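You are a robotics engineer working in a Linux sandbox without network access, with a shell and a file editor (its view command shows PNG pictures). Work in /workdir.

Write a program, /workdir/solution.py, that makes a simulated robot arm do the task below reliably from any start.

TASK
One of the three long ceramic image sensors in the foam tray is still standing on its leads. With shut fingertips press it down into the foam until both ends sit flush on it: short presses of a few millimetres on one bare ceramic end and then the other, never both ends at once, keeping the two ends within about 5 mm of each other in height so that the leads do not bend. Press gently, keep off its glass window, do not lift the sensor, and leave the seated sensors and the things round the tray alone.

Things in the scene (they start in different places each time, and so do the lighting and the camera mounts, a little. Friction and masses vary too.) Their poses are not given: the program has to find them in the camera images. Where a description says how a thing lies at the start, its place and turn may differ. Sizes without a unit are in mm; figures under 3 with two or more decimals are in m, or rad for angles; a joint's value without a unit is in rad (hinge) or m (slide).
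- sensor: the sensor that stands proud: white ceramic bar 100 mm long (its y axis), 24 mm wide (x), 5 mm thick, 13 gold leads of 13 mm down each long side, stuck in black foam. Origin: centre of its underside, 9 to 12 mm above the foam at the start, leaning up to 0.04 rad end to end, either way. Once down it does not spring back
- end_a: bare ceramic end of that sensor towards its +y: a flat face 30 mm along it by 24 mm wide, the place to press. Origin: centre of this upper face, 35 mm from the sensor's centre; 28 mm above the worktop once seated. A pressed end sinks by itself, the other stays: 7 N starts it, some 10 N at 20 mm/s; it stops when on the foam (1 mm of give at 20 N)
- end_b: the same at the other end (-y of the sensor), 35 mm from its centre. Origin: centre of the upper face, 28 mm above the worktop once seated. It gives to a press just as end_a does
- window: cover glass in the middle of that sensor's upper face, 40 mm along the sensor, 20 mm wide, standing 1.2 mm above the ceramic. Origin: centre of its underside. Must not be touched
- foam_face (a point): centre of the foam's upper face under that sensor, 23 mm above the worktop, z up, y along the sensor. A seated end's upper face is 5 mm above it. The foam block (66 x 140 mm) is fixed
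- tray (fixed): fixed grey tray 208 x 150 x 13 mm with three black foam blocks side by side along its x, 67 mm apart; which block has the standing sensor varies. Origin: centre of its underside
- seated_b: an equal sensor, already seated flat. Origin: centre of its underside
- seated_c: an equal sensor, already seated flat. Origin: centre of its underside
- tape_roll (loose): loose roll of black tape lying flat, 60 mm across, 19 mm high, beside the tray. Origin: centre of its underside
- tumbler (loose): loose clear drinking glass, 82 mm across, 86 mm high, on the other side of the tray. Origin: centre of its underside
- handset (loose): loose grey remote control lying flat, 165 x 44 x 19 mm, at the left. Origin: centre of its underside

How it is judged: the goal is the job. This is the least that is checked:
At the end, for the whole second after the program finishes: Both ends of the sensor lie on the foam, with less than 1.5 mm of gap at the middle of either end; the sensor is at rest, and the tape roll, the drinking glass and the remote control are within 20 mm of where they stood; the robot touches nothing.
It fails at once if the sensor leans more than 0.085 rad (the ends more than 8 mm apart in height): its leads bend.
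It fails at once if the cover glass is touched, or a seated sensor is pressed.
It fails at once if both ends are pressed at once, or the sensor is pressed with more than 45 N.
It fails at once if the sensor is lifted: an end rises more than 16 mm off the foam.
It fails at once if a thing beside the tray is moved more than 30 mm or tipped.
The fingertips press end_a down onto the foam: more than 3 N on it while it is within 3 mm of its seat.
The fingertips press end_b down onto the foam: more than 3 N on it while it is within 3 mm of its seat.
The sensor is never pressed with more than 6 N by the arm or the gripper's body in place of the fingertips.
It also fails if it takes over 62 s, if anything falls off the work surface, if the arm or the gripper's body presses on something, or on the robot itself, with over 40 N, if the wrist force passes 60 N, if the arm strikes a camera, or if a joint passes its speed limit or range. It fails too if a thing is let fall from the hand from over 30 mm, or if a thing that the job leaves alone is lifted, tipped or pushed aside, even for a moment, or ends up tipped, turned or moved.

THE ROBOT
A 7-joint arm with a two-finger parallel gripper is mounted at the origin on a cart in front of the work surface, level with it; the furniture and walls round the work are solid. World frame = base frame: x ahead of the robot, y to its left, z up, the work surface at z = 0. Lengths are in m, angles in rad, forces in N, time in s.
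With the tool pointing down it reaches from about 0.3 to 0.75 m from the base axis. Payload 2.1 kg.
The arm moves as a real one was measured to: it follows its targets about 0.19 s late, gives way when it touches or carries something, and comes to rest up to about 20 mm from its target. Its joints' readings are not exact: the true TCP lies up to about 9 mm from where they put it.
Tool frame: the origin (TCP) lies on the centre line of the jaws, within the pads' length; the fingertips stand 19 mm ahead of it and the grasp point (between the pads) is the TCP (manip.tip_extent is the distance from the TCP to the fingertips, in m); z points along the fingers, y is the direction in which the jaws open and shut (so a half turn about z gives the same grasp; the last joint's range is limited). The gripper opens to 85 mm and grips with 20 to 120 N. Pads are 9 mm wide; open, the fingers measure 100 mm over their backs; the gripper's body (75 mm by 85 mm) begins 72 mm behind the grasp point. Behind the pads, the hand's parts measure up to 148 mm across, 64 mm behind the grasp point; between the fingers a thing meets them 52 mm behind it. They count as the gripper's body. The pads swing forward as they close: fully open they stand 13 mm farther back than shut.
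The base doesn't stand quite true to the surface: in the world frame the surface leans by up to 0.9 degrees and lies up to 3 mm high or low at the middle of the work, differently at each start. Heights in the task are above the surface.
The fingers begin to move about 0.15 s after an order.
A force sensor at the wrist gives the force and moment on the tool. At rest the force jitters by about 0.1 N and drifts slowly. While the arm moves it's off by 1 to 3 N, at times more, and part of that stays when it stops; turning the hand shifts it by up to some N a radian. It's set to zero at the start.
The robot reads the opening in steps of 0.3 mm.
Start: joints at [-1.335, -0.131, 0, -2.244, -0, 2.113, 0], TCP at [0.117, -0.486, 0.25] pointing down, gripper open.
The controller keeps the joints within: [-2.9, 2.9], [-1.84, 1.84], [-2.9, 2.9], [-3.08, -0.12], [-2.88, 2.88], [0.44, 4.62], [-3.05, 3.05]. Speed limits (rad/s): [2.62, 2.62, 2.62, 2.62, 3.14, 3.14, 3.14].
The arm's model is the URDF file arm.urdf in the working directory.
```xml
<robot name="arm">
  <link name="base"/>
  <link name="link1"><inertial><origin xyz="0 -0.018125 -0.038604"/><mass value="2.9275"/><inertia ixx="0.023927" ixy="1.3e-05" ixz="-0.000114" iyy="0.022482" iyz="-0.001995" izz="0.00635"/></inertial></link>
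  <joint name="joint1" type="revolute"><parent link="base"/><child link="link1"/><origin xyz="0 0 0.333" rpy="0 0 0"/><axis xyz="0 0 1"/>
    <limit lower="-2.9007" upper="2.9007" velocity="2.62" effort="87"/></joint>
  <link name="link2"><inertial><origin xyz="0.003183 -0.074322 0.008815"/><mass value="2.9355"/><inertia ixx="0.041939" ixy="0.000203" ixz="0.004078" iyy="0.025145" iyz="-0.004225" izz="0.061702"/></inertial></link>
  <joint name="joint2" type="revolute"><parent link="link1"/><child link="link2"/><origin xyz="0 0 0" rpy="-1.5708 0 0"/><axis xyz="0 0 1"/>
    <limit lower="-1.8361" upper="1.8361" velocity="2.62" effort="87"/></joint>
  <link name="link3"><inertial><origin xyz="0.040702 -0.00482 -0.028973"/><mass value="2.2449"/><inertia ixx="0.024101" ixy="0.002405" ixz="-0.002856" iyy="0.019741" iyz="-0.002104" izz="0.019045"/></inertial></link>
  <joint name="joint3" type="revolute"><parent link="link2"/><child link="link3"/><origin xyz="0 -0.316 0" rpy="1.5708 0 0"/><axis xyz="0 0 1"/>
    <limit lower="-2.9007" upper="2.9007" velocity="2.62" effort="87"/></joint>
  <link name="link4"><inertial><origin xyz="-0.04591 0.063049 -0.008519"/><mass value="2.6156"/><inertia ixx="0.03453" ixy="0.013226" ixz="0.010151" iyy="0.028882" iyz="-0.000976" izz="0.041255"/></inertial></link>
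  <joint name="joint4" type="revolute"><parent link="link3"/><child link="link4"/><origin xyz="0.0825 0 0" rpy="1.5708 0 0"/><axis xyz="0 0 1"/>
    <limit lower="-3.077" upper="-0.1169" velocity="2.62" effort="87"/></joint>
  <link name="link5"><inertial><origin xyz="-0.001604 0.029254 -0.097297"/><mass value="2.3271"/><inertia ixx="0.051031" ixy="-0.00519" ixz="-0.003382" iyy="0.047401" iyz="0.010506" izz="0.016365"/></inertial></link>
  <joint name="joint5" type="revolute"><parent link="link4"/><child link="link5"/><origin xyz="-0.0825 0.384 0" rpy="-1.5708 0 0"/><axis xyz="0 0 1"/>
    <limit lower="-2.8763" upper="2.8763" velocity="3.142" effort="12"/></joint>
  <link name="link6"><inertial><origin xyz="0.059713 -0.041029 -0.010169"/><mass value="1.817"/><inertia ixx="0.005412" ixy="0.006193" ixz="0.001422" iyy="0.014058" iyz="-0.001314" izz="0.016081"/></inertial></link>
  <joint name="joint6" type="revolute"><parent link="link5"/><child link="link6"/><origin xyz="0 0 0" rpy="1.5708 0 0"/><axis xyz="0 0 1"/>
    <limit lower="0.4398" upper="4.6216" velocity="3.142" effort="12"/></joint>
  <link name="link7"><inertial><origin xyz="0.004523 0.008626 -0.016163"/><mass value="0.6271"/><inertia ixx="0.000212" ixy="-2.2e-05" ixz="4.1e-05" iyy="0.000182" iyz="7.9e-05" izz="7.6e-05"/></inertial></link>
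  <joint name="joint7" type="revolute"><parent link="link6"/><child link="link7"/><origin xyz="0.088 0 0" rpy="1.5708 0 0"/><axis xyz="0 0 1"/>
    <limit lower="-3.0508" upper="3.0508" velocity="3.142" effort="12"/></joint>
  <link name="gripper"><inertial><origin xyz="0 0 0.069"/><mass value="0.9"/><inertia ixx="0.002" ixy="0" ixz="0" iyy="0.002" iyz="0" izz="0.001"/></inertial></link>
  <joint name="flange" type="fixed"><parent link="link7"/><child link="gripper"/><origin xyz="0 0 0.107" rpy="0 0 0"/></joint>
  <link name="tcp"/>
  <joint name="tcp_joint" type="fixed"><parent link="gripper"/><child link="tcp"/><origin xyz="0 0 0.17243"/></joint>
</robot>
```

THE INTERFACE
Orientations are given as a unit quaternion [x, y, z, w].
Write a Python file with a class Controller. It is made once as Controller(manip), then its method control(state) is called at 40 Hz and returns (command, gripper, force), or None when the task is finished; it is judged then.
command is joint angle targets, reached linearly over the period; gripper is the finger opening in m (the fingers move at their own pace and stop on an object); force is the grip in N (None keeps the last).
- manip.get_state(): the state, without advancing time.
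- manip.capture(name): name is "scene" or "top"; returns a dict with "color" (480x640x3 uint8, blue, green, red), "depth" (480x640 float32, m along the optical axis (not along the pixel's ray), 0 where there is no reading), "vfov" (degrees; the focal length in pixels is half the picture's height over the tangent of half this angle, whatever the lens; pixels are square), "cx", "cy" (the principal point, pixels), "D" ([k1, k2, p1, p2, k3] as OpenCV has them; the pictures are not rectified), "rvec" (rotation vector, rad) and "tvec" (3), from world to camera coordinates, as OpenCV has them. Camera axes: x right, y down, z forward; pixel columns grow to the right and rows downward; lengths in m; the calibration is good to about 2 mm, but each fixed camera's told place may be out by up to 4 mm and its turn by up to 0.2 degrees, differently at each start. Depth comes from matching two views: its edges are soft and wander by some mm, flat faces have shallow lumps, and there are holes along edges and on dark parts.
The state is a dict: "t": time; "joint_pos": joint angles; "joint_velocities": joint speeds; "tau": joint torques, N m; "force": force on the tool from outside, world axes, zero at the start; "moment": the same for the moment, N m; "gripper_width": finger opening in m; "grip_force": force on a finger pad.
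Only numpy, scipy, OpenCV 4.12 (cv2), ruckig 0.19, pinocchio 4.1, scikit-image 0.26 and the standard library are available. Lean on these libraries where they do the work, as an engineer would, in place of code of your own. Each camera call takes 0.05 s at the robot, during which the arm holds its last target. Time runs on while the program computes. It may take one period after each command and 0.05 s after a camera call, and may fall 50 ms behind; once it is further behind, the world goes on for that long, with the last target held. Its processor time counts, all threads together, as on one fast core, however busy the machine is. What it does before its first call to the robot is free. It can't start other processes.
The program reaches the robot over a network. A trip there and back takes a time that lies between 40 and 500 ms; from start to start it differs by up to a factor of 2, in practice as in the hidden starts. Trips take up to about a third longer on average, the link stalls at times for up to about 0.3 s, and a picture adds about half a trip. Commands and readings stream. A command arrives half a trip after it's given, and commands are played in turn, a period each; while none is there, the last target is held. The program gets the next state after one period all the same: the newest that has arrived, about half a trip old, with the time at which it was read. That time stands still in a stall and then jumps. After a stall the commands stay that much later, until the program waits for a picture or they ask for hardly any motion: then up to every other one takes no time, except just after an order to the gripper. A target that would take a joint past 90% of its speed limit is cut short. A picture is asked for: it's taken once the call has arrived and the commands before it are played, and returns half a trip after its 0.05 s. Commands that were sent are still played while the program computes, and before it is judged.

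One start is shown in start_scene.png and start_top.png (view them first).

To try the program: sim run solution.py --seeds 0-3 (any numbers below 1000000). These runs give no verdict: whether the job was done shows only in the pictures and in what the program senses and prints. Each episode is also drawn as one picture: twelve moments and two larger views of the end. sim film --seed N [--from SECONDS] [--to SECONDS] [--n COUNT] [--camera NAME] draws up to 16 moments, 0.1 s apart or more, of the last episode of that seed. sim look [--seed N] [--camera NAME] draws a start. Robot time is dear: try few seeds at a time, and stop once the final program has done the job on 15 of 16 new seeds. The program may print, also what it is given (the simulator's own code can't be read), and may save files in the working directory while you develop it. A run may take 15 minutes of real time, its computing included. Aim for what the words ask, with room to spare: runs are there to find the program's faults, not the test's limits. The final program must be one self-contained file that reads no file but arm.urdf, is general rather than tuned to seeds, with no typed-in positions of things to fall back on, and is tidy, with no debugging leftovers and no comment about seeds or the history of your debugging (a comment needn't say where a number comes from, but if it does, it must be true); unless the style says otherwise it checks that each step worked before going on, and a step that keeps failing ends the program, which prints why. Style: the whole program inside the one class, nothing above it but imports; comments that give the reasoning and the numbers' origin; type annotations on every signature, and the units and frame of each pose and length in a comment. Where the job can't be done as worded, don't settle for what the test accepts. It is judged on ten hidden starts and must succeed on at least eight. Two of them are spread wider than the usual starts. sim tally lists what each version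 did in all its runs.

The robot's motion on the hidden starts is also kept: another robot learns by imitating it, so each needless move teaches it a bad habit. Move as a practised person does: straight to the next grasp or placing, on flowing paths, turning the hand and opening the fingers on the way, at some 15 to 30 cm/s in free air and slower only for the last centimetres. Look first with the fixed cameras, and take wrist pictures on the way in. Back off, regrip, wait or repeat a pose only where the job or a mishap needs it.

View /workdir/start_scene.png

View /workdir/start_top.png

```bash
cd /workdir; ls -la; sim --help; sim run --help; nproc; python3 -V
```

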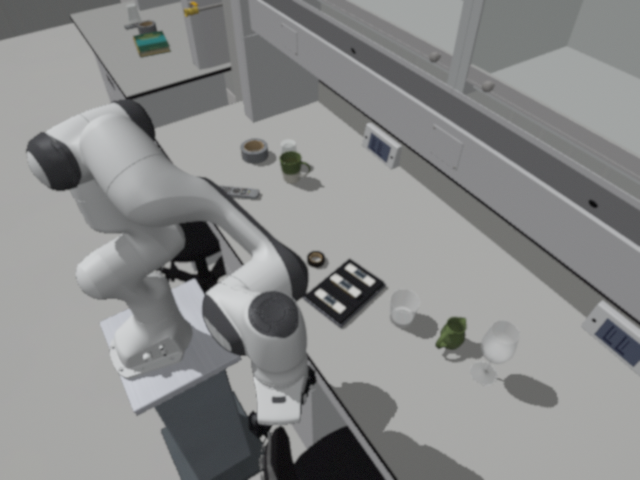

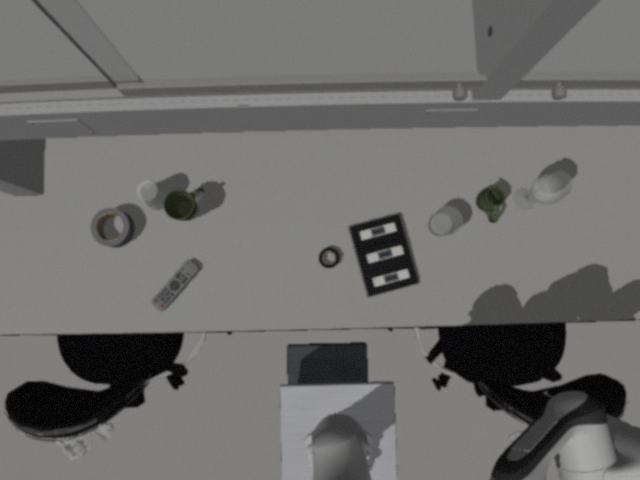

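```text
total 756
drwxr-xr-x  3 agent agent   4096 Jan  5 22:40 .
drwxr-xr-x 23 root  root    4096 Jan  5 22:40 ..
-rw-r--r--  1 agent agent   3549 Jan  1  1970 arm.urdf
drwxr-xr-x  2 agent agent   4096 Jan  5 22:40 pics
-rw-r--r--  1 agent agent 339171 Jan  1  1970 start_scene.png
-rw-r--r--  1 agent agent 414819 Jan  1  1970 start_top.png
usage: sim [-h] {run,look,film,tally} ...

positional arguments:
  {run,look,film,tally}

options:
  -h, --help            show this help message and exit
usage: sim run [-h] [--seeds SEEDS] [--film] program

positional arguments:
  program

options:
  -h, --help     show this help message and exit
  --seeds SEEDS
  --film
4
Python 3.13.15
```

```bash
cd /workdir; mkdir -p dev; cat > dev/cap.py <<'E'
import numpy as np, pickle, time
class Controller:
    def __init__(s, manip):
        s.m=manip
        print(manip.tip_extent, [a for a in dir(manip) if not a.startswith('_')])
        d={'top':[], 'scene':[]}
        print(manip.get_state())
        for i in range(4):
            for n in d:
                d[n].append(manip.capture(n)); print(n, manip.get_state()['t'])
        key='%08d'%(int(abs(d['top'][0]['tvec'][0])*1e8)%10**8)
        print(key)
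        pickle.dump(d,open('/workdir/dev/cap_%s.pkl'%key,'wb'))
        for n in d: print({k:v for k,v in d[n][0].items() if k not in('color','depth')})
    def control(s, st): return None
E
sim run dev/cap.py --seeds 0-3; ls dev pics; sim look --help; sim film --help
```

```text
seed 0: ran (2.53 s)
  peaks (forces smoothed over 0.04 s; joint_speed as a share of its limit): {'wrist_N': 0.05, 'joint_speed': 0.0}
  printed:
    0.019 ['PlanningError', 'capture', 'get_state', 'tip_extent']
    {'t': 0.0, 'joint_pos': array([-1.33500425e+00, -1.27925726e-01,  8.03988829e-06, -2.24320920e+00,
           -3.21373317e-07,  2.11274007e+00,  7.87193922e-06]), 'joint_velocities': array([-3.88228728e-03, -1.33252503e-03, -2.75200636e-03,  9.44967561e-05,
            2.02704769e-03,  5.78440903e-03,  2.10872690e-04]), 'tau': array([ -0.04857014, -26.64712767,  -0.17632081,  23.40167544,
             0.68836942,   2.44581863,  -0.06361654]), 'force': array([0., 0., 0.]), 'moment': array([-0.00303771, -0.0019649 , -0.00456919]), 'grip_force': 0.0, 'gripper_width': 0.085424}
    top 0.1167
    scene 0.2667
    top 0.425
    scene 0.5833
    top 0.7333
    scene 0.8917
    top 1.0417
    scene 1.1917
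    07382451
    {'vfov': 52.842668356114004, 'cx': 309.06334921698976, 'cy': 247.58646390711075, 'D': array([-0.05342735,  0.        ,  0.        ,  0.        ,  0.        ]), 'rvec': array([ 2.18286233, -2.17448029,  0.07718358]), 'tvec': array([0.07382452, 0.52226333, 1.33242267])}
    {'vfov': 53.8930815823553, 'cx': 315.11679786029896, 'cy': 239.14552611636327, 'D': array([-0.04826595,  0.        ,  0.        ,  0.        ,  0.        ]), 'rvec': array([ 2.28315854, -0.68041995,  0.24003891]), 'tvec': array([-0.38792046,  0.26622872,  1.32898293])}
seed 1: ran (2.43 s)
  peaks (forces smoothed over 0.04 s; joint_speed as a share of its limit): {'wrist_N': 0.07, 'joint_speed': 0.0}
  printed:
    0.019 ['PlanningError', 'capture', 'get_state', 'tip_extent']
    {'t': 0.0, 'joint_pos': array([-1.33499918e+00, -1.27931580e-01, -2.96989886e-05, -2.24321555e+00,
            1.16686419e-06,  2.11274947e+00, -2.25194175e-06]), 'joint_velocities': array([-0.00316414, -0.00029127,  0.00417871,  0.00314597,  0.00235918,
            0.00287516,  0.00316502]), 'tau': array([  0.32982568, -26.80224153,   0.25032804,  23.35850578,
             0.69857788,   2.43426561,  -0.06423765]), 'force': array([0., 0., 0.]), 'moment': array([ 0.00450893, -0.01031621,  0.00305216]), 'grip_force': 0.0, 'gripper_width': 0.085424}
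    top 0.1167
    scene 0.2583
    top 0.4
    scene 0.5417
    top 0.6833
    scene 0.825
    top 0.9583
    scene 1.0917
    06525677
    {'vfov': 52.842668356114004, 'cx': 309.06334921698976, 'cy': 247.58646390711075, 'D': array([-0.05342735,  0.        ,  0.        ,  0.        ,  0.        ]), 'rvec': array([ 2.18380534, -2.22595227,  0.05396954]), 'tvec': array([0.06525678, 0.48986445, 1.34624828])}
    {'vfov': 53.8930815823553, 'cx': 315.11679786029896, 'cy': 239.14552611636327, 'D': array([-0.04826595,  0.        ,  0.        ,  0.        ,  0.        ]), 'rvec': array([ 2.29769172, -0.66925084,  0.25212972]), 'tvec': array([-0.4099422 ,  0.28829231,  1.31347818])}
seed 2: ran (2.68 s)
  peaks (forces smoothed over 0.04 s; joint_speed as a share of its limit): {'wrist_N': 0.06, 'joint_speed': 0.0}
  printed:
    0.019 ['PlanningError', 'capture', 'get_state', 'tip_extent']
    {'t': 0.0, 'joint_pos': array([-1.33499238e+00, -1.27918585e-01,  4.11507521e-06, -2.24320943e+00,
           -4.24001007e-06,  2.11275797e+00,  1.20209508e-06]), 'joint_velocities': array([ 0.00218615,  0.00134286,  0.00244472, -0.00266744,  0.00176196,
            0.0011328 ,  0.00078039]), 'tau': array([ -0.13708345, -26.61080481,  -0.28090461,  23.41175357,
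             0.68858106,   2.44914669,  -0.06960659]), 'force': array([0., 0., 0.]), 'moment': array([ 0.00113556,  0.00592428, -0.00322658]), 'grip_force': 0.0, 'gripper_width': 0.085424}
    top 0.1333
    scene 0.3
    top 0.475
    scene 0.65
    top 0.8167
    scene 0.9917
    top 1.1583
    scene 1.3333
    07796191
    {'vfov': 52.842668356114004, 'cx': 309.06334921698976, 'cy': 247.58646390711075, 'D': array([-0.05342735,  0.        ,  0.        ,  0.        ,  0.        ]), 'rvec': array([ 2.14328212, -2.20775309,  0.06812863]), 'tvec': array([0.07796191, 0.50309387, 1.35389919])}
    {'vfov': 53.8930815823553, 'cx': 315.11679786029896, 'cy': 239.14552611636327, 'D': array([-0.04826595,  0.        ,  0.        ,  0.        ,  0.        ]), 'rvec': array([ 2.29451636, -0.64974518,  0.26484916]), 'tvec': array([-0.40340163,  0.25218992,  1.33332778])}
seed 3: ran (2.68 s)
  peaks (forces smoothed over 0.04 s; joint_speed as a share of its limit): {'wrist_N': 0.04, 'joint_speed': 0.0}
  printed:
    0.019 ['PlanningError', 'capture', 'get_state', 'tip_extent']
    {'t': 0.0, 'joint_pos': array([-1.33499735e+00, -1.27934287e-01, -7.41858959e-07, -2.24321040e+00,
            8.16612112e-06,  2.11274691e+00,  2.81134603e-06]), 'joint_velocities': array([ 0.00043842,  0.00165449, -0.00091722, -0.00222976, -0.00017809,
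           -0.00200912,  0.00089244]), 'tau': array([ -0.40276253, -26.84074837,  -0.57941161,  23.33369694,
             0.6788712 ,   2.43353196,  -0.06175757]), 'force': array([0., 0., 0.]), 'moment': array([-0.00300089, -0.00417177, -0.00637937]), 'grip_force': 0.0, 'gripper_width': 0.085424}
    top 0.1333
    scene 0.3083
    top 0.475
    scene 0.65
    top 0.825
    scene 1.0
    top 1.1667
    scene 1.3417
    07074922
    {'vfov': 52.842668356114004, 'cx': 309.06334921698976, 'cy': 247.58646390711075, 'D': array([-0.05342735,  0.        ,  0.        ,  0.        ,  0.        ]), 'rvec': array([ 2.16479334, -2.19273077,  0.07326619]), 'tvec': array([0.07074922, 0.50099739, 1.34715477])}
    {'vfov': 53.8930815823553, 'cx': 315.11679786029896, 'cy': 239.14552611636327, 'D': array([-0.04826595,  0.        ,  0.        ,  0.        ,  0.        ]), 'rvec': array([ 2.30214885, -0.60197888,  0.28718758]), 'tvec': array([-0.40132744,  0.25638676,  1.32280632])}
4 run
dev:
cap.py
cap_06525677.pkl
cap_07074922.pkl
cap_07382451.pkl
cap_07796191.pkl

pics:
usage: sim look [-h] [--seed SEED] [--camera CAMERA]

options:
  -h, --help       show this help message and exit
  --seed SEED
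  --camera CAMERA
usage: sim film [-h] [--seed SEED] [--from START] [--to STOP] [--n N]
                [--camera CAMERA]

options:
  -h, --help       show this help message and exit
  --seed SEED
  --from START
  --to STOP
  --n N
  --camera CAMERA
```

```bash
cd /workdir; cat > dev/v.py <<'E'
import numpy as np, pickle, cv2, glob
def K(c):
    f=240/np.tan(np.radians(c['vfov'])/2); return np.array([[f,0,c['cx']],[0,f,c['cy']],[0,0,1]])
def cloud(c,depth=None):
    u,v=np.meshgrid(np.arange(640.),np.arange(480.))
    n=cv2.undistortPoints(np.stack([u,v],-1).reshape(-1,1,2),K(c),c['D']).reshape(480,640,2)
    d=c['depth'] if depth is None else depth
    p=np.dstack([n,np.ones((480,640))])*d[...,None]
    R=cv2.Rodrigues(c['rvec'])[0]
    w=(p-c['tvec'])@R; w[d==0]=np.nan; return w
def proj(c,p): return cv2.projectPoints(np.array(p,float).reshape(-1,3),c['rvec'],c['tvec'],K(c),c['D'])[0].reshape(-1,2)
if __name__=='__main__':
  rows=[]
  for k in ['07382451','06525677','07796191','07074922']:
    d=pickle.load(open(f'dev/cap_{k}.pkl','rb')); row=[]
    for n in d:
        c=d[n][0]; R=cv2.Rodrigues(c['rvec'])[0]; print(n,-R.T@c['tvec'])
        u,v=proj(c,[.52,-.13,.02])[0].astype(int); s=np.s_[v-60:v+60,u-60:u+60]
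        row.append(cv2.resize(c['color'][s],None,fx=3.5,fy=3.5,interpolation=cv2.INTER_NEAREST))
        z=cloud(c)[...,2][s]
        im=cv2.applyColorMap(np.clip(np.nan_to_num((z+.01)/.06*255),0,255).astype(np.uint8),cv2.COLORMAP_TURBO); im[np.isnan(z)]=0
        row.append(cv2.resize(im,None,fx=3.5,fy=3.5,interpolation=cv2.INTER_NEAREST))
        print('noise',np.nanstd((cloud(d[n][1])[...,2][s]-z)[:15,:15]),np.nanstd(z[:15,:15]), np.std(d[n][1]['color'][s]*1.-c['color'][s]))
    rows.append(np.hstack(row))
  cv2.imwrite('dev/a.png',np.vstack(rows))
E
python3 dev/v.py
```

View /workdir/dev/a.png

```text
top [0.41725324 0.06660606 1.36931464]
noise 0.004286463551743379 0.007366295450509346 2.0410599710353083
scene [-0.04308407 -0.84609549  1.12686372]
noise 0.0033697762289063085 0.0033577445223720746 0.7819272164269935
top [0.43608969 0.06771298 1.36449654]
noise 0.004124517432742368 0.0030391663196764726 1.7813702556090316
scene [-0.01391274 -0.81791978  1.14333008]
noise 0.004102671709765133 0.01078068572509403 0.8339715611547043
top [0.39999789 0.04556033 1.38929855]
noise 0.004006887801679105 0.003700214692817881 2.0106108345381277
scene [-0.05040414 -0.85039464  1.13065644]
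noise 0.004993583784507691 0.0025688201875522206 0.8529661341428
top [0.39854545 0.05349826 1.38171244]
noise 0.004630272427295796 0.0032791507836446424 1.9188125618143483
scene [-0.05545687 -0.83226201  1.13175921]
noise 0.004449438369911909 0.004910529682991625 0.9095522836280217
```

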